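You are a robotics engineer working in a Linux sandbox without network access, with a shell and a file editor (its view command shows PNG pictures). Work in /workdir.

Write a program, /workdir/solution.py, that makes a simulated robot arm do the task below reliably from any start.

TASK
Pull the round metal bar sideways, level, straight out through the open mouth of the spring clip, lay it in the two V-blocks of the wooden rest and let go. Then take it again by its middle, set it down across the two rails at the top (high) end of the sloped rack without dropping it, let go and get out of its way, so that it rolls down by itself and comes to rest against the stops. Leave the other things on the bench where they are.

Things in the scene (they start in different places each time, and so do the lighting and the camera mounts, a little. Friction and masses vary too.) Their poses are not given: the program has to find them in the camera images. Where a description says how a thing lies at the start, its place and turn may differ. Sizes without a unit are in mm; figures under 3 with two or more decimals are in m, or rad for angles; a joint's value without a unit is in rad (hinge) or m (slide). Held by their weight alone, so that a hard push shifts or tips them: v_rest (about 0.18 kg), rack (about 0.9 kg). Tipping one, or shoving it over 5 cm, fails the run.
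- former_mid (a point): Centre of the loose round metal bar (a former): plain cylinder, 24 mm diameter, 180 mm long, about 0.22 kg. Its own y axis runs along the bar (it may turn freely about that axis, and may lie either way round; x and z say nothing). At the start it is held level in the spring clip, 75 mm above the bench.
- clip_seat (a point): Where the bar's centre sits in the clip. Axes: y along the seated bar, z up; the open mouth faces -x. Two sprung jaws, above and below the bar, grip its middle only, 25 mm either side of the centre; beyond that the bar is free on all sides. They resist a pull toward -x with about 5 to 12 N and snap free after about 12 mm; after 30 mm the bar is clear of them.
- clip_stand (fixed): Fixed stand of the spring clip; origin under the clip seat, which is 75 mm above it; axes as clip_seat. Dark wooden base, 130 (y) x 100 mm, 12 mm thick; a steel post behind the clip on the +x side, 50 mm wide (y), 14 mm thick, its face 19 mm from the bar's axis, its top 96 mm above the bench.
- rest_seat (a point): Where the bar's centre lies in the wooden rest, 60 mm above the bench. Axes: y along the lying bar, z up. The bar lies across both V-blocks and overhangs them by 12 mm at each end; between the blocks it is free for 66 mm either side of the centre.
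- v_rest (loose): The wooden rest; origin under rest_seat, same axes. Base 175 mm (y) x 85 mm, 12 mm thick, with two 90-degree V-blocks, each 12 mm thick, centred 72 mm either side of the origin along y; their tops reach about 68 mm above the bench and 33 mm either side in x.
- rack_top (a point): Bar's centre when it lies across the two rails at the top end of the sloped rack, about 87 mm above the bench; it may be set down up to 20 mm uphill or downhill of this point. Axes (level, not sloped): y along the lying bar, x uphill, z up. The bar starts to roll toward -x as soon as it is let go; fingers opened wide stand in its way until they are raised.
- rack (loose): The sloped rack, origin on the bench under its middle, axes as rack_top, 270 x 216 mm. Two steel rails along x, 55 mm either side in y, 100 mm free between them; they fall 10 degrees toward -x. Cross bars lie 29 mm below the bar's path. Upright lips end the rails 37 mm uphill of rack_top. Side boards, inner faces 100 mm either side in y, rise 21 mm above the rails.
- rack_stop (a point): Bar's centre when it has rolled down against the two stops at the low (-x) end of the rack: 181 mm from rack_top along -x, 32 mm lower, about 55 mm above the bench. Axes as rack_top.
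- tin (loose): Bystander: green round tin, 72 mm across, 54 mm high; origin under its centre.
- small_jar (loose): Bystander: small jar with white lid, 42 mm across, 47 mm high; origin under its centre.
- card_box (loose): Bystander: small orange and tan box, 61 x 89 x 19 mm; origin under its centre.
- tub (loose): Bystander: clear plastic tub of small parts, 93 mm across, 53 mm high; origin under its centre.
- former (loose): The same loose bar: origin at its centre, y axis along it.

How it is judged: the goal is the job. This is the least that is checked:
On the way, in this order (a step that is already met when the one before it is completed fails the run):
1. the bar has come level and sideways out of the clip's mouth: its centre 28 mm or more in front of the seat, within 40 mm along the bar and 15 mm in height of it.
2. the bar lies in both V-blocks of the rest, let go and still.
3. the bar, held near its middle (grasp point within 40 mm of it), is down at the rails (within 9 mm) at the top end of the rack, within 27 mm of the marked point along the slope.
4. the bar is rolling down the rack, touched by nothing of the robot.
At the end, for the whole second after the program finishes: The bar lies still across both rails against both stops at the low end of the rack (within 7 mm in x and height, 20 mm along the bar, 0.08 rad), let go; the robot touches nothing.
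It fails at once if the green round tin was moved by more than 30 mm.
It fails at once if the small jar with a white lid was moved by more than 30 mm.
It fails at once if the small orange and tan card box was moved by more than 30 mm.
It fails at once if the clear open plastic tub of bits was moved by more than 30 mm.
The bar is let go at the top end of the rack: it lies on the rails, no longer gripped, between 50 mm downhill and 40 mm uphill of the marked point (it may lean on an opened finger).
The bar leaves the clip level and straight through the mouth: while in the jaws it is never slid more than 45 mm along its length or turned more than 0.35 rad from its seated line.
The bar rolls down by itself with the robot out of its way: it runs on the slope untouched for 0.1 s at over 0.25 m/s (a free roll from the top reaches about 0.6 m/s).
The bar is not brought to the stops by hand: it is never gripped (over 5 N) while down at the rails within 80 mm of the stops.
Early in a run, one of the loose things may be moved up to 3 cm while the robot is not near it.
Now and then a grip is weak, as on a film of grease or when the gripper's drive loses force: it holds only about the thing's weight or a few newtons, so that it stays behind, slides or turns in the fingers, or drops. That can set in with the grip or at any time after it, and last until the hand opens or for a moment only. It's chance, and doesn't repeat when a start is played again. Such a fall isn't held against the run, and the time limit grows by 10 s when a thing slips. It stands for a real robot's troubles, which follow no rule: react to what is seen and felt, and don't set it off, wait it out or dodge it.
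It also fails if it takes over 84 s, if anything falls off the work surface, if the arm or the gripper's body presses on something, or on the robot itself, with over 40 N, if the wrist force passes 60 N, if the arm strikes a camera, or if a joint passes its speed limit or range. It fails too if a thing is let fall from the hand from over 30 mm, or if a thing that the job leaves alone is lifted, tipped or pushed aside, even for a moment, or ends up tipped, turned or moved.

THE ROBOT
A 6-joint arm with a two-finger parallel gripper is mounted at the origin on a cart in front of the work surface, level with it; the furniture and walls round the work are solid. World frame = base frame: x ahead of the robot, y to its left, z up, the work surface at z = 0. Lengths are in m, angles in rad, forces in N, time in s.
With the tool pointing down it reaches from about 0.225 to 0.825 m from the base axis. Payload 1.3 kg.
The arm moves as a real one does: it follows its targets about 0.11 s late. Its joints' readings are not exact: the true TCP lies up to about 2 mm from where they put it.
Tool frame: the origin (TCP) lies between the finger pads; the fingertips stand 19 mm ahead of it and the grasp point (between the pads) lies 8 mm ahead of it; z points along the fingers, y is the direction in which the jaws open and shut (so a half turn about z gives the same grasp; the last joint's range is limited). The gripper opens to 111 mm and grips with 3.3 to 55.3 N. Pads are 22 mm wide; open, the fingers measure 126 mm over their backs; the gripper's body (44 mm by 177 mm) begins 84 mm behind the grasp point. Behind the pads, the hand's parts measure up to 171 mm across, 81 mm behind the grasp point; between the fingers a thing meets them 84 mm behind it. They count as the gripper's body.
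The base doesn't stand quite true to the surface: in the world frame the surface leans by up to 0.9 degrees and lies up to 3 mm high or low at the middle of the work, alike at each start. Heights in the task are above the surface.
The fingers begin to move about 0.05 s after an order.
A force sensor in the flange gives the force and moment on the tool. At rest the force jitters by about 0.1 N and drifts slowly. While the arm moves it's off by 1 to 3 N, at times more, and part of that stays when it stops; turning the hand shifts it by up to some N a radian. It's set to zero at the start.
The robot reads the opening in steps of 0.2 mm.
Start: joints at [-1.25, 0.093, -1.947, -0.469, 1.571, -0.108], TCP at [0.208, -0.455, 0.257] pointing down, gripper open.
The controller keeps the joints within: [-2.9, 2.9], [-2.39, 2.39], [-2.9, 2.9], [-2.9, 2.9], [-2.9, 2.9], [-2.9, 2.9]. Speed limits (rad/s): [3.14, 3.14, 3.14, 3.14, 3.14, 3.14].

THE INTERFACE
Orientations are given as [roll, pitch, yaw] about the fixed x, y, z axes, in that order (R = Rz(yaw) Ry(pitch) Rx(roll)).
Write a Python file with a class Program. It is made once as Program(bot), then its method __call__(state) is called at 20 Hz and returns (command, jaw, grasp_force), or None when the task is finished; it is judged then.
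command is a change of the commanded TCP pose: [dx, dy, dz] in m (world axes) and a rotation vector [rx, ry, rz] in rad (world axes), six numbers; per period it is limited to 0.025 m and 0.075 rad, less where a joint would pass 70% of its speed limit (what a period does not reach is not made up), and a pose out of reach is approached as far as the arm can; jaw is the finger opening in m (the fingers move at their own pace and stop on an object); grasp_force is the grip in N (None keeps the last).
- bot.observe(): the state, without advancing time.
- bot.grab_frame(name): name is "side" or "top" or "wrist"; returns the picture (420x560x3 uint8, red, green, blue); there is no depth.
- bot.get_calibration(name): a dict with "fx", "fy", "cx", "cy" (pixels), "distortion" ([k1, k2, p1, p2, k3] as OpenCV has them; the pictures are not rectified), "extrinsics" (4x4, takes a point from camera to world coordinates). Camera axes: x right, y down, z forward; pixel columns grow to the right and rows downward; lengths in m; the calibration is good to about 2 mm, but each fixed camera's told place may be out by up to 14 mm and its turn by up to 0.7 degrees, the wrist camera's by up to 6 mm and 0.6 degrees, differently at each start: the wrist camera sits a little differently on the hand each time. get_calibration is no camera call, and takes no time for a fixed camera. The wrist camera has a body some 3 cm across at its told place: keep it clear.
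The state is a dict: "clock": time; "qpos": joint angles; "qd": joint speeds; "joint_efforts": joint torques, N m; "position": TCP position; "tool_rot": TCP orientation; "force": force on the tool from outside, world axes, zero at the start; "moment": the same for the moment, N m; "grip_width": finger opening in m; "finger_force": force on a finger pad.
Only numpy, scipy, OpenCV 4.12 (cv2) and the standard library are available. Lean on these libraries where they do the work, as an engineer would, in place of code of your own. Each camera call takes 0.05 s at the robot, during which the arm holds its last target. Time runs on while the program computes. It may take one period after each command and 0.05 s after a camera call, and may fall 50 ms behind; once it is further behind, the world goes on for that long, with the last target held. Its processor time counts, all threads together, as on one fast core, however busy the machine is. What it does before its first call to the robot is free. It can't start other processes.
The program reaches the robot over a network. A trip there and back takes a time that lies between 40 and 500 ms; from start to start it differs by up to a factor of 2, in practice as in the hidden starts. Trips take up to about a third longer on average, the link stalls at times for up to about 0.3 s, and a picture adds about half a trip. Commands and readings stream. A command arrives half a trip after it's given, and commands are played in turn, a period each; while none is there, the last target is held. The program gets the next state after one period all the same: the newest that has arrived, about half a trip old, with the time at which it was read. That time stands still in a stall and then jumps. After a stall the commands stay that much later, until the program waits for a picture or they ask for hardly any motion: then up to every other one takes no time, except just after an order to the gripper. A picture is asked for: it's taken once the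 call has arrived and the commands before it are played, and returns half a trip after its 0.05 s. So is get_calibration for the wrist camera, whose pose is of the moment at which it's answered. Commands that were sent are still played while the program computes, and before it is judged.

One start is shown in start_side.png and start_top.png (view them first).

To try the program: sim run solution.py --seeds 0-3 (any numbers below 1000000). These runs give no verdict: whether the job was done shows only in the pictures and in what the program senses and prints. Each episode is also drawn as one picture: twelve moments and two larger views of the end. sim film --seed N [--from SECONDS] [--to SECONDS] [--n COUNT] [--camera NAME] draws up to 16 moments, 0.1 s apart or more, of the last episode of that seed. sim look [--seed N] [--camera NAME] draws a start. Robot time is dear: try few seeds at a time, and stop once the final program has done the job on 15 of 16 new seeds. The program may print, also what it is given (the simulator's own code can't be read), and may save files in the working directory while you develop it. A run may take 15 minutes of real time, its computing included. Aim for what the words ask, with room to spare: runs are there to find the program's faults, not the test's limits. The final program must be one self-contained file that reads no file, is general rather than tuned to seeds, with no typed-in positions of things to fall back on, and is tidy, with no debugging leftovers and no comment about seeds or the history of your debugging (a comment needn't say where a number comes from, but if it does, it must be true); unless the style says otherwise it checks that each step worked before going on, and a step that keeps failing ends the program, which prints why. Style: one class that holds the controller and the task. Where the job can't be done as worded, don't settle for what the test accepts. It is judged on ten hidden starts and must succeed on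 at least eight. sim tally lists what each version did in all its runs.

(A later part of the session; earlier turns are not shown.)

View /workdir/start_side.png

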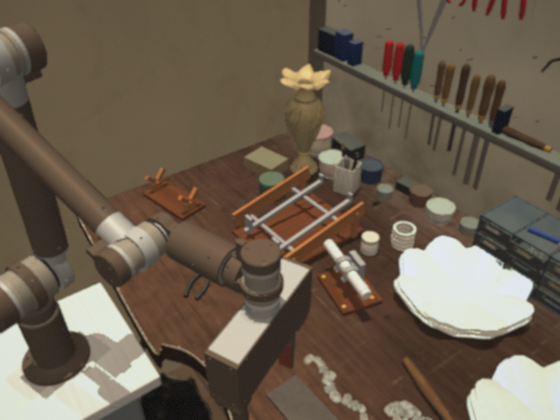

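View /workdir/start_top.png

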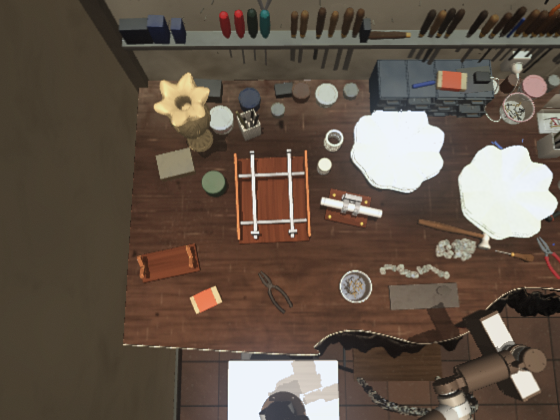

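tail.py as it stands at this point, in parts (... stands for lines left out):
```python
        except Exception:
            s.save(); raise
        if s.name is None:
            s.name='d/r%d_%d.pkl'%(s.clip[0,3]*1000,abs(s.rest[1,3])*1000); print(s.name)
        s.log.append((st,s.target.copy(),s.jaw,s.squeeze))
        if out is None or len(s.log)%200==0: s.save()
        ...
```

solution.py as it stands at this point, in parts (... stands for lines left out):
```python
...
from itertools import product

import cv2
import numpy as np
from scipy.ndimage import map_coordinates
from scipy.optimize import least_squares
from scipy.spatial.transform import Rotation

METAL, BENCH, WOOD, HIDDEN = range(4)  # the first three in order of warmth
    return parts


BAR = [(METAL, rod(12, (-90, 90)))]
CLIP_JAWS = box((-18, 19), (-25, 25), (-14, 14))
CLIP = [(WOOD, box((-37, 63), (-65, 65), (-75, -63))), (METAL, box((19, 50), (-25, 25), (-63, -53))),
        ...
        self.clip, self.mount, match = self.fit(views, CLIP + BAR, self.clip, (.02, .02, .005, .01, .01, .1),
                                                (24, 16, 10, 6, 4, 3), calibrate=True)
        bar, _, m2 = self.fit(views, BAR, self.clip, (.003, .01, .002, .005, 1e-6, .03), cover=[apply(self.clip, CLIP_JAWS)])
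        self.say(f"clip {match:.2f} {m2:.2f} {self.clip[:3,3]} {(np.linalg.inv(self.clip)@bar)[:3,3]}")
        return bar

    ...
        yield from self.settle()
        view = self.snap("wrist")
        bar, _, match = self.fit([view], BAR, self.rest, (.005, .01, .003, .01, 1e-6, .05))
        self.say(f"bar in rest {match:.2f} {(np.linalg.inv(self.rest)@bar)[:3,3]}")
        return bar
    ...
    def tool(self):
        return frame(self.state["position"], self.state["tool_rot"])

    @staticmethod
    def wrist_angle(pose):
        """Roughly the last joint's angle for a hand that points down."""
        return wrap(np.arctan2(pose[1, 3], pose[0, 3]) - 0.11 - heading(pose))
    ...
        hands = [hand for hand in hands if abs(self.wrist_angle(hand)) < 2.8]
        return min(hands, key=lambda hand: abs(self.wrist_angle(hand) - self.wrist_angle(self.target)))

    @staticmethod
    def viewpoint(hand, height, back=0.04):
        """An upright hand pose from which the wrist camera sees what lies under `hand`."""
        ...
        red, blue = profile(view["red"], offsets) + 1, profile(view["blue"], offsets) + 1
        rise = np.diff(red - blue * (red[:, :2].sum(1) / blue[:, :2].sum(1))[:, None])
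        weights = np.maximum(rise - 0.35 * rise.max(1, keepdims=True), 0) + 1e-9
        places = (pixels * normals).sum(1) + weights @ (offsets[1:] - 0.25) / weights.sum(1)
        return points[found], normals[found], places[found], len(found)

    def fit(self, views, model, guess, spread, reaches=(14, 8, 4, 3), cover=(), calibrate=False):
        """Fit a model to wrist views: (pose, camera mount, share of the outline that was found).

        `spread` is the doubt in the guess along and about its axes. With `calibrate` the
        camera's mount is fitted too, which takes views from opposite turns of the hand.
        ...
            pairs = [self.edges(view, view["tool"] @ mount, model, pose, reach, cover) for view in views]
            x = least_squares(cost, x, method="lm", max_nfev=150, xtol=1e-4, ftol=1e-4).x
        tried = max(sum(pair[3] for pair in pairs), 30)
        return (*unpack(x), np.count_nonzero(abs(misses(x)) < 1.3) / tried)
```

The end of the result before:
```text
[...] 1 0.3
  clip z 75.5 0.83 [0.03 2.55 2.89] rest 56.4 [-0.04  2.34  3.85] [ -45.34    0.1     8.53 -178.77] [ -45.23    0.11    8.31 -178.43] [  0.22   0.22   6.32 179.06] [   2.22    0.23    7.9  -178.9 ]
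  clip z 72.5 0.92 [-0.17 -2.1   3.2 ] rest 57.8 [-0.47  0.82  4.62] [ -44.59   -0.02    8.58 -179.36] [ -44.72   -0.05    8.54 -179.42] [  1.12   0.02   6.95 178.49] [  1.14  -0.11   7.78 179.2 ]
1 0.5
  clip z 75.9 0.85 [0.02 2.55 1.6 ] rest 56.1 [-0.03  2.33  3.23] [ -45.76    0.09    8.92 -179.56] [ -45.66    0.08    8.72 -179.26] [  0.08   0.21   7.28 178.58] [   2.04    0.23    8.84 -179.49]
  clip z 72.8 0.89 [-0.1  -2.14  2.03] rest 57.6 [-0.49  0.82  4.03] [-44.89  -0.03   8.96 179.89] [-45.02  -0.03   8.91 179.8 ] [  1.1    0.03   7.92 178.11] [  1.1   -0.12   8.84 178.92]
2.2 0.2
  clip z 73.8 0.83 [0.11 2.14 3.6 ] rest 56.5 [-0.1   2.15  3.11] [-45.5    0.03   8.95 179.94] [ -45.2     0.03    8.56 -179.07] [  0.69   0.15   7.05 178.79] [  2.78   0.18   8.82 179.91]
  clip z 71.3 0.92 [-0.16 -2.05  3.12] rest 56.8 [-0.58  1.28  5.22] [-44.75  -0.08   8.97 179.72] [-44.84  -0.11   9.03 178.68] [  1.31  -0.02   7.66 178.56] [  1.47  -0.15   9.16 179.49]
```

```bash
cd /workdir; cp solution.py v1.py; python3 - <<'E'
s=open('solution.py').read()
head=s[:s.index('BAR = [(METAL')]
head=head.replace("from scipy.spatial.transform","from scipy.spatial import ConvexHull\nfrom scipy.spatial.transform")
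head=head.replace("import numpy as np\n","import numpy as np\nfrom numpy.linalg import inv, norm\n")
tail=s[s.index("    @staticmethod\n    def edges"):].replace("np.linalg.inv","inv")
tail=tail.replace("""weights.sum(1)
""","""weights.sum(1)
        places -= GLARE * (np.minimum(inner, outer)[seen] == METAL)
""")
tail=tail.replace("""    def fit(self, views, model, guess, spread, reaches=(14, 8, 4, 3), cover=(), calibrate=False):
        \"\"\"Fit a model to wrist views: (pose, camera mount, share of the outline that was found).
""","""    def fit(self, views, model, guess, spread, reaches=(16, 10, 6, 4, 3), cover=(), calibrate=False):
        \"\"\"Fit a model to wrist views: (share of the outline that was found, pose, camera mount).
""").replace("return (*unpack(x), np.count_nonzero(abs(misses(x)) < 1.3) / tried)","return (np.count_nonzero(abs(misses(x)) < 1.3) / tried, *unpack(x))")
mid='''def hand_points(opening):
    """Points in the tool frame, 5 mm apart or so, on the fingers and under the gripper's body."""
    half = opening * 500
    points = list(product(np.linspace(-22, 22, 8), np.linspace(-88, 88, 30), [-73]))
    for z in np.linspace(19, -73, 17):
        thickness = np.interp(z, (-73, -10, 19), (18, 9, 7))
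        points += product(np.linspace(-11, 11, 5), (-half - thickness, -half, half, half + thickness), [z])
    return np.array(points) / 1000


def in_hand(along=0.0, depth=0.0, tilt=0.0):
    """The bar in the tool frame: its middle `along` from the pads' centre, its axis `depth` beyond it."""
    return frame((0, 0, 0.008 + depth), (0, tilt, 0)) @ frame((along, 0, 0), (np.pi, 0, np.pi / 2))


def lies_at(bar, seat, tolerance, turn):
    """Whether the bar is within `tolerance` (x, y, z) and `turn` of a seat, either way round."""
    offset = inv(seat) @ bar
    return np.all(abs(offset[:3, 3]) < tolerance) and abs(offset[1, 1]) > np.cos(turn)


def raised(pose, height):
    return frame((0, 0, height)) @ pose


def best(results):
    """The result whose first item, its score, is highest."""
    return max(results, key=lambda result: result[0])


BAR = [(METAL, rod(12, (-90, 90)))]
BAR_SHROUD = rod(15, (-95, 95))  # what the bar hides, with a margin
CLIP_JAWS = box((-18, 19), (-25, 25), (-14, 14))
CLIP = [(WOOD, box((-37, 63), (-65, 65), (-75, -63))), (METAL, box((19, 50), (-25, 25), (-63, -53))),
        (METAL, box((19, 33), (-25, 25), (-63, 21))), (METAL, CLIP_JAWS)]
REST = rest_model()
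RACK = rack_model()
CLIP_HEIGHT, REST_HEIGHT, RACK_HEIGHT = 0.075, 0.060, 0.087
RACK_STOP = frame((-0.181, 0, -0.032))
RACK_MIDDLE = frame((-0.084, 0, 0))
HALF_TURN = frame(rpy=(0, 0, np.pi))

# Where the bar's middle may be from the pads' centre, best first.
CLIP_GRASPS = (-0.045, 0.045)  # clear of the clip's jaws and of the V-blocks
REST_GRASPS = (0, -0.015, 0.015, -0.03, 0.03, -0.045, 0.045)
RACK_GRASPS = (0, -0.015, 0.015, -0.03, 0.03)

PERIOD = 0.05
START = frame((0.208, -0.455, 0.257), (np.pi, 0, -1.142))  # the arm's target at the start
WIDE, AJAR, NARROW = 0.111, 0.050, 0.036  # openings of the hand
FIRM, GENTLE, LIGHT = 50.0, 10.0, 4.0  # grip forces
PULL = 0.05
TRAVEL_HEIGHT = 0.21
HOVER = 0.035
TRIES = 4
WORK_CENTRE, WORK_SPAN = (0.5, 0), (0.32, 0.52)  # the part of the bench that is searched
CELL = 0.003  # of the plan views
GLARE = 0.4  # pixels by which bright metal spreads in a picture
FIXED = 1e-6  # spread of a coordinate that a fit may not change
STANDING = (0.02, 0.02, 0.005, 0.007, 0.007, 0.1)  # spread of a thing that stands on the bench
SEATED = (0.008, 0.012, 0.003, 0.02, FIXED, 0.06)  # spread of the bar about a seat


class Program:
    def __init__(self, bot):
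        self.bot = bot
        self.state = None
        self.target = START  # the commanded TCP pose
        self.jaw, self.squeeze = WIDE, FIRM
        self.calibrations = {}
        self.mount = None  # the wrist camera in the tool frame
        self.overview = None  # the first top view
        self.clip = self.rest = self.rack = None
        self.bar = None  # where the bar lies, if that is known
        self.grasp = self.held = None  # the bar in the tool frame, as gripped and as last seen
        self.steps = self.task()

    def __call__(self, state):
        self.state = state
        try:
            return next(self.steps, None)
        except RuntimeError as error:
            self.say(f"giving up: {error}")
            return None

    def say(self, text):
        print(f"[{self.state['clock']:5.1f} s] {text}")

    def fail(self, why):
        self.say(why)
        return False

    # ------------------------------------------------------------------ task

    def task(self):
        """Each step is a generator of commands that returns whether it worked."""
        self.survey()
        for name, step in (("measure the clip", self.measure_clip),
                           ("pull the bar from the clip", self.pull_from_clip),
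                           ("lay the bar in the rest", self.lay_in_rest),
                           ("roll the bar down the rack", self.roll_down_rack)):
            for _ in range(TRIES):
                if (yield from step()):
                    break
            else:
                raise RuntimeError(f"could not {name} in {TRIES} tries")
            self.say(f"done: {name}")

    def survey(self):
        """Rough places of the clip, the rest and the rack from the top camera."""
        self.overview = self.snap("top")
        poses = []
        for name, model, height, level in (("clip", CLIP + BAR, CLIP_HEIGHT, 0.06),
                                           ("rest", REST, REST_HEIGHT, 0.02),
                                           ("rack", RACK, RACK_HEIGHT, 0.05)):
            score, pose = self.search(self.overview, model, level, np.arange(-np.pi, np.pi, 0.08))
            if score < 0.5:
                raise RuntimeError(f"the top camera does not show the {name}")
            poses.append(raised(pose, height - level))
        self.clip, self.rest, self.rack = poses
        self.overview["cover"] = [apply(self.clip, rod(20, (-100, 100)))]

    def measure_clip(self):
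        """Look at the clip from opposite turns of the hand, which also calibrates the wrist camera."""
        views = []
        hand = self.hand_at(self.clip)
        for pose in (hand, hand @ HALF_TURN):
            views.append((yield from self.look(pose, 0.17)))
        match, clip, mount = best(
            self.fit(views, CLIP + BAR, self.rough(views[0], CLIP + BAR, guess, -0.008), STANDING,
                     (24, 16, 10, 6, 4, 3), calibrate=True)
            for guess in (self.clip, self.clip @ HALF_TURN))
        if match < 0.55:
            return self.fail("the wrist camera does not show the clip")
        top_error = frame((*(clip - self.clip)[:2, 3], 0))
        self.rest, self.rack = top_error @ self.rest, top_error @ self.rack
        self.overview["camera"] = top_error @ self.overview["camera"]
        self.overview["cover"] = [apply(top_error, part) for part in self.overview["cover"]]
        self.clip, self.mount = clip, mount
        self.bar = self.fit(views, BAR, clip, SEATED, (8, 4, 3), [apply(clip, CLIP_JAWS)])[1]
        return True

    def pull_from_clip(self):
        if not (yield from self.pick_up(CLIP_GRASPS)):
            return False
        if not self.in_clip(self.target @ self.held) and not (yield from self.push_into_clip()):
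            return False
        seated = self.target
        for command in self.move(frame(-PULL * self.clip[:3, 0]) @ seated, speed=0.07):
            yield command
            if self.state["grip_width"] > 0.029:
                yield from self.go(seated, speed=0.07)
                if (yield from self.check_grip(self.snap("wrist"), CLIP_GRASPS)):
                    yield from self.let_go(AJAR)
                return self.fail("the clip prised the fingers open")
        yield from self.settle()
        return (yield from self.check_grip(self.snap("wrist"), CLIP_GRASPS))

    def push_into_clip(self):
        """Seat a bar that fell on its way out, so that the pull can be made properly."""
        seated = self.hand_at(self.clip, self.held)
        mouth = frame(-PULL * self.clip[:3, 0]) @ seated
        yield from self.rise()
        yield from self.move(raised(mouth, TRAVEL_HEIGHT - mouth[2, 3]), speed=0.3)
        yield from self.go(raised(mouth, HOVER), speed=0.2)
        if not (yield from self.check_grip(self.snap("wrist"), CLIP_GRASPS)):
            return False
        seated = self.hand_at(self.clip, self.held)
        mouth = frame(-PULL * self.clip[:3, 0]) @ seated
        yield from self.go(mouth, speed=0.08)
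        if (yield from self.creep(seated, 0.025, 25)):
            yield from self.go(mouth, speed=0.07)
            return self.fail("the bar did not go back into the clip")
        yield from self.settle()
        return True

    def lay_in_rest(self):
        if not (yield from self.pick_up(REST_GRASPS)):
            return False
        view = yield from self.look(self.hand_at(self.rest), TRAVEL_HEIGHT, back=0.07)
        if not (yield from self.check_grip(view, REST_GRASPS)):
            return False
        if not self.locate_rest(view):
            return self.fail("the wrist camera does not show the rest")
        if not (yield from self.set_down(self.rest, REST_GRASPS)):
            return False
        yield from self.let_go(AJAR)
        self.jaw = 0.08
        view = yield from self.look(self.hand_at(self.rest), 0.15)
        match, bar, _ = self.fit([view], BAR, self.rest, SEATED)
        rest = self.fit([view], REST, self.rest, STANDING, cover=[apply(bar, BAR_SHROUD)])[1]
        if match < 0.6 or not lies_at(bar, rest, (0.005, 0.011, 0.009), 0.06):
            return self.fail("the bar does not lie in both V-blocks")
        self.bar, self.rest = bar, rest
        return True

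    def roll_down_rack(self):
        if not (yield from self.pick_up(RACK_GRASPS)):
            return False
        view = yield from self.look(self.hand_at(self.rack @ RACK_MIDDLE), TRAVEL_HEIGHT, back=0.05)
        if not (yield from self.check_grip(view, RACK_GRASPS)):
            return False
        if not self.locate_rack(view):
            return self.fail("the wrist camera does not show the rack")
        if not (yield from self.set_down(self.rack, RACK_GRASPS)):
            return False
        yield from self.let_go(NARROW)  # the bar leans on the downhill finger until that is raised
        self.jaw = WIDE
        stop = self.rack @ RACK_STOP
        sightings = 0
        for _ in range(6):
            view = yield from self.look(self.hand_at(stop), 0.17)
            match, bar, _ = self.fit([view], BAR, stop, SEATED)
            sightings = sightings + 1 if match > 0.55 and lies_at(bar, stop, (0.006, 0.018, 0.009), 0.07) else 0
            if sightings == 2:
                return True
            yield from self.wait(0.5)
        return self.fail("the bar did not come to rest against the stops")

    # -------------------------------------------------------------- handling

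    def in_clip(self, bar):
        return lies_at(bar, self.clip, (0.012, 0.04, 0.012), 0.3)

    def gripping(self):
        return 0.02 < self.state["grip_width"] < 0.028

    def pick_up(self, grasps):
        """Grip the bar where it lies, finding it first if need be."""
        if self.held is not None:
            return True
        clutter = None
        if self.bar is None:
            clutter = yield from self.find_bar()
        if self.bar is None:
            return self.fail("the bar is nowhere to be seen")
        bar, self.bar = self.bar, None
        hand, grasp, self.jaw = self.plan_grasp(bar, grasps, clutter)
        if clutter is not None:
            yield from self.move(raised(hand @ frame((0, 0, -HOVER)), 0.08))
        yield from self.go(hand @ frame((0, 0, -HOVER)), speed=0.25)
        if (yield from self.creep(hand, 0.025, 6)):
            yield from self.move(self.target @ frame((0, 0, -0.001)))
        yield from self.settle()
        short = (inv(self.target) @ hand)[2, 3]

        # A bar at the foot of the rack is only ever lifted away from there, with a light grip.
        at_stops = lies_at(bar, self.rack @ RACK_STOP, (0.1, 0.06, 0.04), 0.8)
        for self.squeeze in [LIGHT] if at_stops else [GENTLE, FIRM]:
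            self.jaw = 0.0
            yield from self.wait_for(lambda: self.state["finger_force"] > 0.8 * self.squeeze, 1.5)
            yield from self.wait(0.15)
        if not self.gripping() or self.state["finger_force"] < 0.5 * self.squeeze:
            yield from self.let_go(NARROW)
            return self.fail("the fingers did not get a firm hold of the bar")
        self.grasp = self.held = frame((0, 0, short)) @ grasp
        x, y, z = (inv(self.clip) @ bar)[:3, 3]
        if at_stops:
            yield from self.go(raised(self.target, 0.04), speed=0.05)
            self.squeeze = FIRM
        elif -PULL < x < 0.02 and abs(y) < 0.12 and z < -0.02:  # under the clip's jaws
            yield from self.move(raised(frame(-(PULL + x) * self.clip[:3, 0]) @ self.target, 0.01), speed=0.05)
        return True

    def plan_grasp(self, bar, grasps, clutter):
        """The grasp with most room round the hand: (hand pose, bar in the tool frame, opening).

        Things without a model are avoided by keeping the fingertips over bare bench in the
        view `clutter`, if one is given.
        """
        solids = [apply(pose, corners) for model, pose in ((CLIP, self.clip), (REST, self.rest), (RACK, self.rack))
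                  for _, corners in model]
        faces = [ConvexHull(solid).equations for solid in solids]
        faces = [face for face in faces if (face @ bar[:, 3]).max() < 0.15]
        bench = self.clip[2, 3] - CLIP_HEIGHT - 0.004  # a touch on the bench does no harm
        shapes = {opening: hand_points(opening) for opening in (AJAR, NARROW)}
        if clutter is not None:
            occupied = abs(clutter["warmth"] - self.bench_warmth(clutter)) > 0.18
            to_camera = inv(clutter["tool"] @ self.mount)

        def cost(along, lean, depth, opening):
            return 2e-4 * grasps.index(along) + 0.005 * abs(lean) + 0.3 * depth + 0.001 * (opening == NARROW)

        options = product(grasps, (0, 0.15, -0.15, 0.3, -0.3, 0.45, -0.45), (0, 0.003, 0.006), shapes)
        chosen, enough = (-np.inf,), 0.006
        for option in sorted(options, key=lambda option: cost(*option)):
            if enough - cost(*option) <= chosen[0]:
                break
            along, lean, depth, opening = option
            grasp = in_hand(along, depth)
            hand = self.hand_at(bar @ frame(rpy=(0, lean, 0)), grasp)
            points = apply(hand, shapes[opening])
            gaps = [(points @ face[:, :3].T + face[:, 3]).max(1).min() for face in faces]
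            score = min(enough, points[:, 2].min() - bench, *gaps) - cost(*option)
            if clutter is not None:
                tips = np.array(list(product((-0.014, 0, 0.014), (-0.03, -0.021, 0.021, 0.03), [0.01])))
                pixels = project(clutter["lens"], apply(to_camera @ hand, tips))
                score -= 0.008 * map_coordinates(occupied, pixels.T[::-1], order=0).mean()
            chosen = best([chosen, (score, hand, grasp, opening)])
        return chosen[1:]

    def check_grip(self, view, grasps):
        """See how the bar sits in the hand. One that has slipped too far is laid on the bench."""
        if self.state["grip_width"] < 0.015:
            self.grasp = self.held = None
            self.jaw = WIDE
            return self.fail("the bar has slipped out of the hand")
        along, depth = self.grasp[0, 3], self.grasp[2, 3] - in_hand()[2, 3]
        spread = (0.002, 0.02, 0.006, 0.2, FIXED, 0.02)
        match, bar, _ = self.fit([view], BAR, view["tool"] @ self.held, spread)
        if match < 0.7:
            match, bar, _ = best([(match + 0.1, bar, None)] + [
                self.fit([view], BAR, view["tool"] @ in_hand(along, depth, tilt), spread)
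                for tilt in (-1.5, -1.1, -0.7, -0.35, 0.35, 0.7, 1.1, 1.5)])
        seen = inv(view["tool"]) @ bar
        self.held = self.grasp if lies_at(seen, self.grasp, (0.01, 0.003, 0.006), 0.06) else seen
        along = (self.held[:3, 3] - in_hand()[:3, 3]) @ self.held[:3, 1]
        fits = min(abs(along - grasp) for grasp in grasps) < 0.008
        if match > 0.45 and fits and self.held[0, 1] > np.cos(0.25) and self.gripping():
            return True
        self.say("the bar has turned or slid in the fingers")
        yield from self.lay_on_bench(along)
        return False

    def lay_on_bench(self, along):
        """Stand the bar's low end on a free patch of bench and swing the hand down about that end."""
        dip = self.held[2, 1]
        side = np.sign(dip if abs(dip) > 0.2 else along) or 1  # of the low end, along the tool's x
        length = 0.09 + side * along
        spot = self.free_spot()
        flat = self.hand_at(spot, in_hand(along))
        back = side * flat[:3, 0] * length

        def swung(angle):
            return raised(frame(back * (1 - np.cos(angle))) @ flat, length * np.sin(angle))

        yield from self.rise(0.26)
        yield from self.move(raised(swung(np.pi / 2), 0.09), speed=0.2)
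        yield from self.move(swung(np.pi / 2), speed=0.1)
        self.squeeze = GENTLE
        for angle in np.linspace(np.pi / 2, 0.1, 60):
            yield self.command(swung(angle))
        yield from self.settle()
        yield from self.creep(raised(flat, -0.008), 0.015, 6)
        yield from self.let_go(NARROW)

    def set_down(self, seat, grasps):
        """Lower the bar onto a seat until the touch is felt."""
        yield from self.go(raised(self.hand_at(seat, self.held), HOVER), speed=0.2)
        if not (yield from self.check_grip(self.snap("wrist"), grasps)):
            return False
        hand = self.hand_at(seat, self.held)
        if norm((raised(hand, HOVER) - self.target)[:3]) > 0.002:
            yield from self.go(raised(hand, HOVER), speed=0.05)
        yield from self.go(raised(hand, 0.009), speed=0.05)
        touched = yield from self.creep(raised(hand, -0.012), 0.01, 3.2)
        yield from self.wait(0.25)
        if touched and self.gripping():
            return True
        yield from self.go(raised(hand, HOVER), speed=0.08)
        yield from self.check_grip(self.snap("wrist"), grasps)
        return self.fail("the bar was not felt to touch down")

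    def let_go(self, opening):
        """Open the hand and lift it clear."""
        self.jaw = opening
        self.grasp = self.held = None
        yield from self.wait_for(lambda: self.state["grip_width"] > opening - 0.003, 2)
        yield from self.wait(0.3)
        yield from self.move(raised(self.target, 0.06), speed=0.25)

    def find_bar(self):
        """Set self.bar from a new top view and two wrist views; return the last of these."""
        self.jaw = WIDE
        yield from self.rise(0.24)
        yield from self.go(START)
        now = self.snap("top")
        now["camera"] = self.overview["camera"]
        bench = self.bench_warmth(self.overview)
        before = self.uncovered(self.overview)
        now["warmth"] = np.minimum(np.minimum(now["warmth"], bench) - np.minimum(before, bench), 0)
        score, guess = self.search(now, BAR, 0.03, np.arange(0, np.pi, 0.06))
        if score < 0.4:
            return None
        views = []
        hand = self.hand_at(guess)
        for side in (0.04, -0.02):
            views.append((yield from self.look(hand @ frame((0, side, 0)), TRAVEL_HEIGHT)))
        starts = [self.rough(views[1], BAR, raised(guess, level), 0, 0.04) for level in (-0.015, 0.015, 0.045)]
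        match, bar, _ = best(self.fit(views, BAR, start @ frame(rpy=(tilt, 0, 0)), (0.02, 0.02, 0.03, 0.3, FIXED, 0.1))
                             for start in starts for tilt in (0, -0.35, 0.35))
        if match > 0.5:
            self.bar = bar
            shroud = [apply(bar, BAR_SHROUD)]
            if norm((self.rest - bar)[:2, 3]) < 0.2:
                self.locate_rest(views[1], shroud)
            if norm((self.rack @ RACK_MIDDLE - bar)[:2, 3]) < 0.25:
                self.locate_rack(views[1], shroud)
        return views[1]

    # ---------------------------------------------------------------- motion

    def tool(self):
        return frame(self.state["position"], self.state["tool_rot"])

    @staticmethod
    def wrist_angle(hand):
        """Roughly the last joint's angle for a hand that points down."""
        return wrap(np.arctan2(hand[1, 3], hand[0, 3]) - 0.11 - heading(hand))

    def hand_at(self, bar, held=in_hand()):
        """The hand pose that puts the bar there, either way round, with the least turn of the wrist."""
        hands = [bar @ inv(held), bar @ HALF_TURN @ inv(held)]
        hands = [hand for hand in hands if abs(self.wrist_angle(hand)) < 2.72]
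        return min(hands, key=lambda hand: abs(self.wrist_angle(hand) - self.wrist_angle(self.target)))

    def command(self, pose):
        turn = Rotation.from_matrix(pose[:3, :3] @ self.target[:3, :3].T).as_rotvec()
        step = np.r_[pose[:3, 3] - self.target[:3, 3], turn]
        self.target = pose
        return step, self.jaw, self.squeeze

    def wait(self, seconds):
        for _ in range(round(seconds / PERIOD)):
            yield self.command(self.target)

    def wait_for(self, condition, seconds):
        """Hold still until the condition is met, for `seconds` at most; return whether it was."""
        for _ in range(round(seconds / PERIOD)):
            yield self.command(self.target)
            if condition():
                return True
        return False

    def lag(self):
        """How far the fingers are from their target, with a turn counted at 0.2 m."""
        error = inv(self.tool()) @ self.target
        return max(norm(error[:3, 3]), 0.2 * Rotation.from_matrix(error[:3, :3]).magnitude())

    def settle(self):
        yield from self.wait(0.25)
        yield from self.wait_for(lambda: self.lag() < 0.0015 and abs(self.state["qd"]).max() < 0.025, 1.5)

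    def move(self, goal, speed=0.4):
        """A smooth straight move, turning the way round that the last joint allows."""
        start = self.target
        shift = goal[:3, 3] - start[:3, 3]
        swing = np.arctan2(goal[1, 3], goal[0, 3]) - np.arctan2(start[1, 3], start[0, 3])
        twist = self.wrist_angle(goal) - self.wrist_angle(start)
        yaw = swing - twist
        tilt = Rotation.from_matrix((frame(rpy=(0, 0, yaw)) @ start)[:3, :3].T @ goal[:3, :3]).as_rotvec()
        spin = 1.35 if self.held is None else 0.9
        seconds = np.pi / 2 * max(norm(shift) / speed, 1.3 * np.sqrt(norm(shift)),
                                  (max(abs(yaw), abs(twist), abs(swing)) + norm(tilt)) / spin)
        count = int(seconds / PERIOD) + 1
        for share in (1 - np.cos(np.pi * np.arange(1, count + 1) / count)) / 2:
            pose = nudge(frame(rpy=(0, 0, yaw * share)) @ start, np.r_[0, 0, 0, tilt * share])
            pose[:3, 3] = start[:3, 3] + shift * share
            yield self.command(pose)

    def go(self, goal, speed=0.4):
        """Move and come to rest, making up for any part of the commands that the arm dropped."""
        yield from self.move(goal, speed)
        yield from self.settle()
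        if self.lag() > 0.005 and self.target[2, 3] > 0.15:
            self.target = self.tool()
            yield from self.move(goal, min(speed, 0.1))
            yield from self.settle()

    def creep(self, goal, speed, limit):
        """Go slowly straight on until pushed back by `limit` newtons; return whether that happened."""
        start, tare, clock = self.target, self.state["force"], None
        shift = goal[:3, 3] - start[:3, 3]
        length = norm(shift)

        def blocked():
            return (tare - self.state["force"]) @ shift / length > limit

        done = 0.0
        while done < length and not blocked():
            if self.state["clock"] != clock:  # no feeling the way while the link stalls
                done = min(done + speed * PERIOD, length)
            clock = self.state["clock"]
            yield self.command(frame(shift * done / length) @ start)
        if not blocked() and not (yield from self.wait_for(blocked, 0.3)):
            return False
        reached = (self.state["position"] - start[:3, 3]) @ shift / length
        yield self.command(frame(shift * min(done, reached + 0.001) / length) @ start)
        return True

    def rise(self, height=TRAVEL_HEIGHT):
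        if self.target[2, 3] < height - 0.005:
            yield from self.move(raised(self.target, height - self.target[2, 3]), speed=0.2)

    def look(self, hand, height, back=0.04):
        """Take a wrist view of what lies under a hand pose, from the given height."""
        goal = frame((*hand[:2, 3], height), (np.pi, 0, heading(hand))) @ frame((-back, 0, 0))
        if self.held is not None:
            yield from self.rise(height - 0.03)
        yield from self.go(goal, speed=0.4 if self.held is None else 0.3)
        return self.snap("wrist")

    # ---------------------------------------------------------------- vision

    def snap(self, name):
        """A view: the rectified picture, with the camera's place and the parts that hide things in it."""
        picture = self.bot.grab_frame(name)
        self.state = self.bot.observe()
        if name not in self.calibrations:
            self.calibrations[name] = self.bot.get_calibration(name)
        told = self.calibrations[name]
        lens = np.array([[told["fx"], 0, told["cx"]], [0, told["fy"], told["cy"]], [0, 0, 1]])
        picture = cv2.undistort(picture, lens, np.asarray(told["distortion"])).astype(np.float32)
        red, blue = picture[..., 0], picture[..., 2]
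        view = {"lens": lens, "red": red, "blue": blue, "warmth": np.log((red + 4) / (blue + 4)),
                "camera": np.asarray(told["extrinsics"]), "tool": self.tool(), "cover": []}
        if name == "wrist":
            if self.mount is None:
                self.mount = inv(view["tool"]) @ view["camera"]
            view["camera"] = view["tool"] @ self.mount
            view["cover"] = [apply(view["tool"], part) for part in hand_shape(self.state["grip_width"])]
        return view

    def locate(self, view, model, guesses, level, cover):
        """The best fit of a model near any of the guesses, or None if it is poor."""
        if self.held is not None:
            cover = [apply(view["tool"] @ self.held, BAR_SHROUD)]
        view = {**view, "cover": view["cover"] + list(cover)}
        match, pose, _ = best(self.fit([view], model, self.rough(view, model, guess, level), STANDING)
                              for guess in guesses)
        return pose if match > 0.5 else None

    def locate_rest(self, view, cover=()):
        rest = self.locate(view, REST, [self.rest], -0.04, cover)
        if rest is not None:
            self.rest = rest
        return rest is not None

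    def locate_rack(self, view, cover=()):
        """The top camera can hardly tell the rack's ends apart, so both ways round are tried."""
        turned = self.rack @ RACK_MIDDLE @ HALF_TURN @ inv(RACK_MIDDLE)
        rack = self.locate(view, RACK, [self.rack, turned], -0.035, cover)
        if rack is not None:
            self.rack = rack
        return rack is not None

    def free_spot(self):
        """A pose for the bar lying on the barest strip of bench near the hand."""
        corner, size = np.array((0.24, -0.45)), (120, 300)
        warmth = self.lay_flat(self.overview, self.overview["warmth"], 0, corner, size)
        taken = (abs(warmth - self.bench_warmth(self.overview)) > 0.15).astype(np.float32)
        taken = cv2.blur(np.pad(taken[1:-1, 1:-1], 1, constant_values=1), (86, 34), borderType=cv2.BORDER_REPLICATE)
        x, y = corner[:, None, None] + np.indices(size) * CELL
        spot = (taken + 0.03 * np.hypot(x - self.target[0, 3], y - self.target[1, 3])).argmin()
        return frame((x.flat[spot], y.flat[spot], self.clip[2, 3] - CLIP_HEIGHT + 0.016))

    def bench_warmth(self, view):
        """The commonest warmth among those that can be neither metal nor orange wood."""
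        if view is self.overview:
            warmth = self.lay_flat(view, view["warmth"], 0, np.subtract(WORK_CENTRE, 0.25), (120, 200))
        else:
            warmth = view["warmth"][:240]
        return float(np.median(warmth))

    def uncovered(self, view):
        """The view's warmth with whatever hides things painted as bare bench."""
        warmth, bench = view["warmth"].copy(), self.bench_warmth(view)
        for part in view["cover"]:
            outline = project(view["lens"], apply(inv(view["camera"]), part)).astype(np.int32)
            cv2.fillConvexPoly(warmth, cv2.convexHull(outline), bench)
        return warmth

    @staticmethod
    def lay_flat(view, image, level, corner, size):
        """A plan of the image at height `level`, rows along x and columns along y from `corner`."""
        grid = np.array([[0, CELL, corner[0]], [CELL, 0, corner[1]], [0, 0, level], [0, 0, 1]])
        return cv2.warpPerspective(image, view["lens"] @ (inv(view["camera"]) @ grid)[:3], tuple(size[::-1]),
                                   flags=cv2.INTER_LINEAR | cv2.WARP_INVERSE_MAP,
                                   borderValue=float(np.median(image)))

    def rough(self, view, model, guess, level, span=0.07):
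        """Search near a guess for a model whose plan is best seen `level` above its origin."""
        turns = heading(guess) + np.arange(-0.3, 0.31, 0.03)
        return raised(self.search(view, model, guess[2, 3] + level, turns, guess[:2, 3], (span, span))[1], -level)

    def search(self, view, model, level, turns, centre=WORK_CENTRE, span=WORK_SPAN):
        """Match a model's plan against that of the view at height `level`: (score, pose)."""
        margin = max(np.hypot(*corners[:, :2].T).max() for _, corners in model) + 6 * CELL
        corner = np.subtract(centre, span) - margin
        size = (2 * np.add(span, margin) / CELL).astype(int)
        plan = self.lay_flat(view, self.uncovered(view), level, corner, size)
        results = []
        for turn in turns:
            outlines = [apply(frame(rpy=(0, 0, turn)), corners)[:, 1::-1] / CELL for _, corners in model]
            low = np.floor(np.vstack(outlines).min(0)) - 5
            template = np.zeros((np.vstack(outlines).max(0) - low + 6).astype(int)[::-1], np.float32)
            for (material, _), outline in zip(model, outlines):
                hull = cv2.convexHull(((outline - low) * 16).astype(np.int32))
                cv2.fillConvexPoly(template, hull, 1.0 if material == WOOD else -1.5, shift=4)
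            scores = cv2.matchTemplate(plan, cv2.GaussianBlur(template, (0, 0), 1), cv2.TM_CCOEFF_NORMED)
            x = corner[0] + (np.arange(scores.shape[0]) - low[1]) * CELL
            y = corner[1] + (np.arange(scores.shape[1]) - low[0]) * CELL
            scores[abs(x - centre[0]) > span[0]] = scores[:, abs(y - centre[1]) > span[1]] = -1
            row, column = np.unravel_index(scores.argmax(), scores.shape)
            results.append((scores[row, column], frame((x[row], y[column], level), (0, 0, turn))))
        return best(results)

'''
open('solution.py','w').write(head+mid+tail)
E
cat > tail.py <<'E'

import pickle, time, os, sys
np.set_printoptions(precision=1,suppress=True,linewidth=170)
def show(T): return np.r_[T[:3,3]*1000,np.degrees(Rotation.from_matrix(T[:3,:3]).as_euler('xyz'))]
Base=Program
class Spy:
    def __init__(s,bot): s.bot=bot; s.frames=[]; s.c={}
    def observe(s): return s.bot.observe()
    def grab_frame(s,n):
        im=s.bot.grab_frame(n); s.frames.append([n,im,s.c.get(n),s.bot.observe()]); return im
    def get_calibration(s,n):
        s.c[n]=s.frames[-1][2]=s.bot.get_calibration(n); return s.c[n]
class Program(Base):
    def __init__(s,bot):
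        super().__init__(Spy(bot)); s.log=[]; s.name=None; s.fits=[]; s.ff=0; s.mem={}
    def save(s):
        pickle.dump((s.log,s.bot.frames),open(s.name,'wb'))
    def fit(s,views,model,guess,*a,**k):
        r=super().fit(views,model,guess,*a,**k)
        who=sys._getframe(1).f_code.co_qualname.split('.')[1]
        s.fits.append((who,len(model),r[0],show(r[1]),show(inv(guess)@r[1])))
        return r
    def flush(s):
        for key in dict.fromkeys(f[:2] for f in s.fits):
            fs=[f for f in s.fits if f[:2]==key]; f=max(fs,key=lambda f:f[2])
            print('   %.1f fit'%s.state['clock'],*key,np.round([f[2]*100 for f in fs]).astype(int),f[3],f[4])
        s.fits=[]
    def plan_grasp(s,bar,g,c):
        r=super().plan_grasp(bar,g,c); s.flush(); print('   plan',show(r[0]),r[1][:3,3]*1000,r[2]); return r
    def creep(s,goal,*a):
        r=yield from super().creep(goal,*a); print('   %.1f creep'%s.state['clock'],r,(s.state['position']-goal[:3,3])*1000); return r
    def __call__(s,st):
        try: out=super().__call__(st)
        except Exception:
            s.save(); raise
        if s.name is None:
            s.name='d/r%d_%d.pkl'%(s.clip[0,3]*1000,abs(s.rest[1,3])*1000); print(s.name)
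        s.flush()
        if s.held is not None and abs(st['finger_force']-s.ff)>15: print('   %.1f finger force %.1f width %.1f'%(st['clock'],st['finger_force'],st['grip_width']*1e3))
        s.ff=st['finger_force']
        s.log.append((st,s.target.copy(),s.jaw,s.squeeze))
        if out is None or len(s.log)%400==0: s.save()
        return out if out is None else inject(s,st,out)
def inject(s,st,out): return out
E
cat solution.py tail.py > dev.py; sim run dev.py --seeds 0,2,3,4 || sim run dev.py --seeds 2-5
```

```text
seed 0: stopped at 84.00 s: out of time (84.0 s, 2.11 s of it while the program computed)
  peaks (forces smoothed over 0.04 s; joint_speed as a share of its limit): {'wrist_N': 16.47, 'joint_speed': 0.45}
  printed:
    d/r515_300.pkl
    [  7.2 s] done: measure the clip
       7.2 fit measure_clip 5 [83 36] [ 509.  -302.8   74.7   -0.1    0.3  -16.6] [ 3.  -4.6 -0.3 -0.1  0.3 -0.5]
       7.2 fit measure_clip 1 [87] [ 509.8 -300.3   77.2   -0.2    0.3  -16.6] [ 0.   2.6  2.5 -0.1  0.   0. ]
       plan [ 522.7 -257.2   85.  -179.7    0.2   73.4] [-45.   0.   8.] 0.05
       10.1 creep False [-0.2  0.5  0.4]
    [ 12.9 s] done: pull the bar from the clip
       12.9 fit check_grip 1 [100] [ 461.8 -286.5   77.3    2.2    0.3  -16.6] [ 0.2 -0.6 -0.7  2.5 -0.   0. ]
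       16.7 fit check_grip 1 [100] [522.4 185.9 201.8   2.2   0.    7.6] [ 0.2 -0.6 -0.7  2.2  0.  -0. ]
       16.7 fit locate 7 [96] [510.6 314.7  56.1  -0.   -0.    7.8] [ 0.8 -3.8 -3.9 -0.  -0.  -0.1]
       20.0 fit check_grip 1 [100] [512.6 311.2  90.4   2.    0.    7.5] [ 0.1 -0.7 -0.7  2.   0.  -0. ]
       22.1 creep True [ 1.1  0.9 15.5]
    [ 24.8 s] done: lay the bar in the rest
       24.8 fit lay_in_rest 1 [99] [512.1 314.5  59.1  -0.2  -0.    7.8] [ 1.5 -0.5  3.  -0.1 -0.  -0.1]
       24.8 fit lay_in_rest 7 [93] [512.2 314.6  56.8  -0.1  -0.    7.7] [ 1.5 -0.3  0.7 -0.1 -0.  -0.1]
       plan [512.1 314.5  67.1 180.    0.2  97.8] [0. 0. 8.] 0.05
       27.9 creep False [-0.4  0.2  0.4]
       32.6 fit check_grip 1 [86] [584.3 -12.8 204.2   0.4   0.    4.6] [ 0.2  0.7  1.7  0.4 -0.   0. ]
       32.6 fit locate 11 [21 75] [672.9  47.3  89.4  -0.2   0.1   6.2] [-4.   0.7  2.4 -0.2  0.1 -0.1]
    [ 34.7 s] the bar has turned or slid in the fingers
       34.7 fit check_grip 1 [65 39 43 65 61 64 29  4 29] [674.5  13.5 160.1  -4.2   0.2   6.4] [ -2.1 -48.2   5.   36.1  -0.1   0.2]
       40.7 finger force 9.8 width 23.6
       45.3 creep True [1.3 0.7 2.5]
       56.5 fit find_bar 1 [100 100 100 100 100 100 100 100 100] [294.7 176.8   9.4  -0.9  -0.   -0. ] [ 0.3  0.4 -5.6 -0.9 -0.  -0. ]
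       plan [294.7 162.   20.6 180.    0.9  90. ] [15.  0. 11.] 0.05
       60.1 creep False [-0.4  0.7  0.5]
       65.3 fit check_grip 1 [84] [593.5   2.8 202.1   0.4   0.    6.2] [ 0.3 -0.7  2.6  0.4  0.  -0.1]
       65.3 fit locate 11 [76 20] [672.5  47.8  89.6  -0.1   0.    6.2] [-4.3  0.2  0.2 -0.1  0.   0. ]
    [ 67.2 s] the bar has turned or slid in the fingers
       67.2 fit check_grip 1 [55 17 57 64 51 56 43 15 39] [675.3   4.7 157.8  -0.7   0.1   6.5] [ -1.9 -57.5   6.5  39.5  -0.1   0.3]
       73.2 finger force 9.8 width 23.6
       77.6 creep True [1.6 0.7 5.3]
seed 2: ran (74.31 s, 1.87 s of it while the program computed)
  peaks (forces smoothed over 0.04 s; joint_speed as a share of its limit): {'wrist_N': 12.03, 'joint_speed': 0.43}
  printed:
    d/r578_339.pkl
    [  7.5 s] done: measure the clip
       7.5 fit measure_clip 5 [94 48] [ 562.2 -231.4   73.7    0.1    0.3  -14.4] [ 2.3 -5.4 -1.3  0.1  0.3  0.6]
       7.5 fit measure_clip 1 [100] [ 562.2 -232.1   75.6   -0.1    0.3  -14.4] [ 0.1 -0.6  1.9 -0.1  0.   0. ]
       plan [ 573.4 -188.5   83.6 -179.7    0.1   75.6] [-45.   0.   8.] 0.05
       10.4 creep False [-0.   0.4  0.5]
    [ 13.1 s] done: pull the bar from the clip
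       13.1 fit check_grip 1 [96] [ 512.8 -221.2   75.7    2.5    0.3  -14.4] [-0.2 -1.  -0.7  2.6 -0.   0.2]
       16.8 fit check_grip 1 [100] [465.6 225.6 201.4   2.   -0.  -15. ] [-0.3 -1.1 -1.   2.  -0.   0.1]
       16.8 fit locate 7 [99] [498.2 334.6  54.2  -0.   -0.  -15.7] [ 0.  -4.4 -5.8 -0.  -0.   1. ]
       18.6 fit check_grip 1 [100] [497.8 334.   89.2   2.4  -0.1 -15.6] [-0.3 -1.  -0.8  2.4 -0.   0.1]
       20.7 creep True [ 0.7  0.7 15.4]
    [ 23.3 s] done: lay the bar in the rest
       23.3 fit lay_in_rest 1 [99] [498.9 334.6  57.   -0.2  -0.  -15.8] [ 0.7  0.2  2.8 -0.1 -0.  -0.1]
       23.3 fit lay_in_rest 7 [93] [499.2 335.   54.4  -0.1  -0.  -15.9] [ 0.8  0.7  0.2 -0.  -0.  -0.2]
       plan [498.9 334.6  65.  180.    0.2  74.2] [0. 0. 8.] 0.05
       26.0 creep False [-0.2  0.3  0.5]
       30.8 fit check_grip 1 [92] [602.1 -34.1 204.1  -0.7  -0.   -1.4] [-0.4 -0.1  1.6 -0.8 -0.  -0.1]
       30.8 fit locate 11 [71 25] [700.4  38.9  88.4  -0.1   0.2  -1.5] [-3.2 -0.1  1.4 -0.1  0.2 -0.3]
    [ 33.0 s] the bar has turned or slid in the fingers
       33.0 fit check_grip 1 [62 29 56 67 63 60 33 12 20] [698.   24.3 150.2   2.2   0.2  -1.7] [ -2.3 -26.1  12.1  42.3  -0.    0.1]
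       39.4 finger force 10.0 width 23.6
       43.8 creep True [ 1.9 -1.1  5.7]
       52.9 fit find_bar 1 [100 100 100 100 100 100 100 100 100] [ 476.2 -251.1   13.3   -0.9   -0.    -0.1] [-1.2 -1.5 -1.7 -0.9 -0.  -0.1]
       plan [ 476.2 -250.9   21.3 -180.    -0.9  -90.1] [0. 0. 8.] 0.05
       56.5 creep False [-0.   0.5  0.5]
       61.3 fit check_grip 1 [90] [618.3  89.2 201.6  -1.4  -0.  178.4] [-0.4  1.  -0.9 -1.4  0.   0. ]
       61.3 fit locate 11 [76 22] [699.6  38.3  88.1  -0.1   0.   -1.6] [-4.7  1.4 -0.3 -0.1  0.  -0.1]
       62.9 fit check_grip 1 [70] [698.8  39.8 132.2  13.9   0.1 177.7] [ 0.8 -0.3  8.3 13.8  0.1 -0.7]
       68.6 creep True [ 3.4  1.2 21.6]
       71.9 fit roll_down_rack 1 [81] [516.1  40.7  54.6  -0.2   0.   -1.5] [-2.5 -2.7 -1.6 -0.   0.   0.1]
    [ 72.9 s] done: roll the bar down the rack
       72.9 fit roll_down_rack 1 [82] [516.1  40.8  54.5  -0.2   0.   -1.6] [-2.5 -2.6 -1.6 -0.   0.   0.1]
seed 3: ran (44.7 s, 1.45 s of it while the program computed)
  peaks (forces smoothed over 0.04 s; joint_speed as a share of its limit): {'wrist_N': 13.67, 'joint_speed': 0.43}
  printed:
    d/r500_336.pkl
    [  7.2 s] done: measure the clip
       7.2 fit measure_clip 5 [88 43] [ 496.7 -270.3   75.2   -0.2    0.4   -2.9] [ 1.5 -2.6  0.2 -0.2  0.4  0.1]
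       7.2 fit measure_clip 1 [96] [ 497.  -266.    77.    -0.7    0.4   -2.9] [ 0.   4.3  1.8 -0.4 -0.  -0. ]
       plan [ 499.3 -221.    84.4 -179.6    0.7   87.1] [-45.   0.   8.] 0.05
       10.4 creep False [0.1 0.7 0.6]
    [ 13.2 s] done: pull the bar from the clip
       13.2 fit check_grip 1 [100] [ 447.  -263.3   77.2    1.     0.4   -2.8] [ 0.  -0.  -0.6  1.6 -0.   0.1]
       17.1 fit check_grip 1 [100] [472.8 232.1 202.2   1.3   0.   -5.9] [-0.  -0.1 -0.3  1.3 -0.   0.1]
       17.1 fit locate 7 [99] [468.9 350.1  56.9  -0.   -0.1  -4.1] [-0.7 -4.  -3.1 -0.  -0.1  1.7]
       19.2 fit check_grip 1 [100] [469.1 350.2  91.8   1.8  -0.1  -4.2] [-0.1 -0.1 -0.9  1.8 -0.   0. ]
       21.3 creep True [ 0.8  1.2 15.4]
    [ 24.0 s] done: lay the bar in the rest
       24.0 fit lay_in_rest 1 [100] [469.3 351.5  58.8  -0.1  -0.1  -4.4] [ 0.3  1.5  1.8 -0.  -0.  -0.3]
       24.0 fit lay_in_rest 7 [98] [469.4 351.2  57.4  -0.1  -0.1  -4.4] [ 0.4  1.1  0.5 -0.1 -0.  -0.3]
       plan [469.3 351.5  66.8 179.9   0.1  85.6] [0. 0. 8.] 0.05
       26.9 creep False [-0.1  0.3  0.5]
       31.8 fit check_grip 1 [87] [601.2 -61.1 204.4  -0.6  -0.    3.4] [-0.  -0.   2.  -0.7  0.   0. ]
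       31.8 fit locate 11 [75 21] [682.6  -7.3  90.4  -0.2  -0.1   1.6] [-3.6 -1.4  3.4 -0.2 -0.1 -0. ]
       33.8 fit check_grip 1 [69 43 63 67 71 65 25  9 23] [681.3 -11.3 143.    6.8  -0.    2. ] [-1.3 -7.7 15.1 27.1 -0.1  0.5]
       39.1 creep True [ 4.  -0.2 19.7]
       42.2 fit roll_down_rack 1 [82] [500.1 -10.4  57.   -0.1  -0.1   1.5] [-1.6  2.1 -1.1  0.1  0.  -0.1]
    [ 43.3 s] done: roll the bar down the rack
       43.3 fit roll_down_rack 1 [82] [500.2 -10.2  57.1  -0.1  -0.1   1.5] [-1.5  2.3 -1.1  0.1  0.  -0.1]
seed 4: ran (76.82 s, 1.78 s of it while the program computed)
  peaks (forces smoothed over 0.04 s; joint_speed as a share of its limit): {'wrist_N': 33.45, 'joint_speed': 0.43}
  printed:
    d/r560_312.pkl
    [  7.6 s] done: measure the clip
       7.6 fit measure_clip 5 [88 40] [ 571.3 -191.    70.7   -0.     0.6  -14.2] [ 1.1 -1.1 -4.3 -0.   0.6 -0.9]
       7.6 fit measure_clip 1 [99] [ 572.5 -185.3   73.1   -0.3    0.6  -14.3] [-0.1  5.8  2.4 -0.3 -0.  -0. ]
       plan [ 583.7 -141.7   80.8 -179.4    0.3   75.7] [-45.   0.   8.] 0.05
       10.5 creep False [-0.1  0.5  0.5]
    [ 13.3 s] done: pull the bar from the clip
       13.3 fit check_grip 1 [96] [ 524.  -173.2   72.9    0.3    0.6  -14.2] [ 0.1 -0.3 -1.2  0.6 -0.   0. ]
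       16.7 fit check_grip 1 [100] [421.4 193.4 201.7  -0.3  -0.  -11.8] [ 0.  -0.4 -0.8 -0.3 -0.  -0. ]
       16.7 fit locate 7 [99] [430.9 327.4  54.6   0.1   0.1 169.1] [-2.   6.6 -5.4  0.1  0.1  2.4]
       18.6 fit check_grip 1 [100] [431.  327.2  88.9  -0.1  -0.1 -11. ] [ 0.1 -0.5 -1.4 -0.   0.   0. ]
       20.9 creep True [ 0.7  1.  13.9]
    [ 23.5 s] done: lay the bar in the rest
       23.5 fit lay_in_rest 1 [100] [431.1 328.5  54.1   0.3   0.1 169.2] [ 0.  -1.2 -0.5  0.2 -0.   0.1]
       23.5 fit lay_in_rest 7 [99] [431.1 328.4  52.4   0.1   0.1 169.2] [ 0.  -1.  -2.1  0.   0.1  0.1]
       plan [431.1 328.6  62.1 179.9   0.3  79.2] [0. 0. 8.] 0.05
       26.2 creep False [-0.2  0.4  0.6]
       30.8 fit check_grip 1 [86] [575.8 -11.5 204.   -0.6   0.   -1.2] [ 0.2  0.1  1.5 -0.6  0.   0. ]
       30.8 fit locate 11 [74 22] [661.9  40.1  85.8  -0.2   0.1  -0.9] [-2.8 -0.4 -1.2 -0.2  0.1  0.3]
    [ 32.8 s] the bar has turned or slid in the fingers
       32.8 fit check_grip 1 [67 26 59 67 66 66 31 12 25] [660.1  27.2 148.7  -0.5   0.1  -0.8] [ -1.6 -27.3  12.5  39.7  -0.    0.1]
       38.9 finger force 9.8 width 23.6
       43.0 creep True [-0.1 -0.2  7.9]
       54.1 fit find_bar 1 [100 100 100 100 100 100 100 100 100] [ 473.2 -198.3   10.5   -1.     0.     0.8] [-1.2  0.3 -4.5 -1.   0.   0.8]
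       plan [ 473.2 -198.2   18.5  180.    -1.   -89.2] [0. 0. 8.] 0.05
       57.8 creep False [ 0.  -0.   1.3]
       63.8 fit check_grip 1 [87] [578.4  88.2 203.5  -3.2   0.  179.3] [ 0.1  2.7  1.  -3.2  0.   0.3]
       63.8 fit locate 11 [76 22] [661.8  39.4  86.1  -0.    0.   -1. ] [-3.9  1.4  0.2 -0.   0.  -0.1]
       65.6 fit check_grip 1 [66 31 55 67 52 54 33 13 26] [659.5  51.4 149.    2.2   0.  179. ] [  2.5 -26.1  13.6  42.4   0.   -0. ]
       71.2 creep True [ 3.6  0.7 24.5]
       74.4 fit roll_down_rack 1 [81] [477.3  40.1  51.6  -0.1   0.   -1.1] [-3.5 -2.6 -2.4 -0.  -0.  -0. ]
    [ 75.5 s] done: roll the bar down the rack
       75.5 fit roll_down_rack 1 [81] [477.3  40.2  51.6  -0.1   0.   -1. ] [-3.4 -2.4 -2.5 -0.  -0.  -0. ]
seed 0 drawn, picture: /workdir/pics/film_10_0.png
seed 2 drawn, picture: /workdir/pics/film_10_2.png
seed 3 drawn, picture: /workdir/pics/film_10_3.png
seed 4 drawn, picture: /workdir/pics/film_10_4.png
4 run
```

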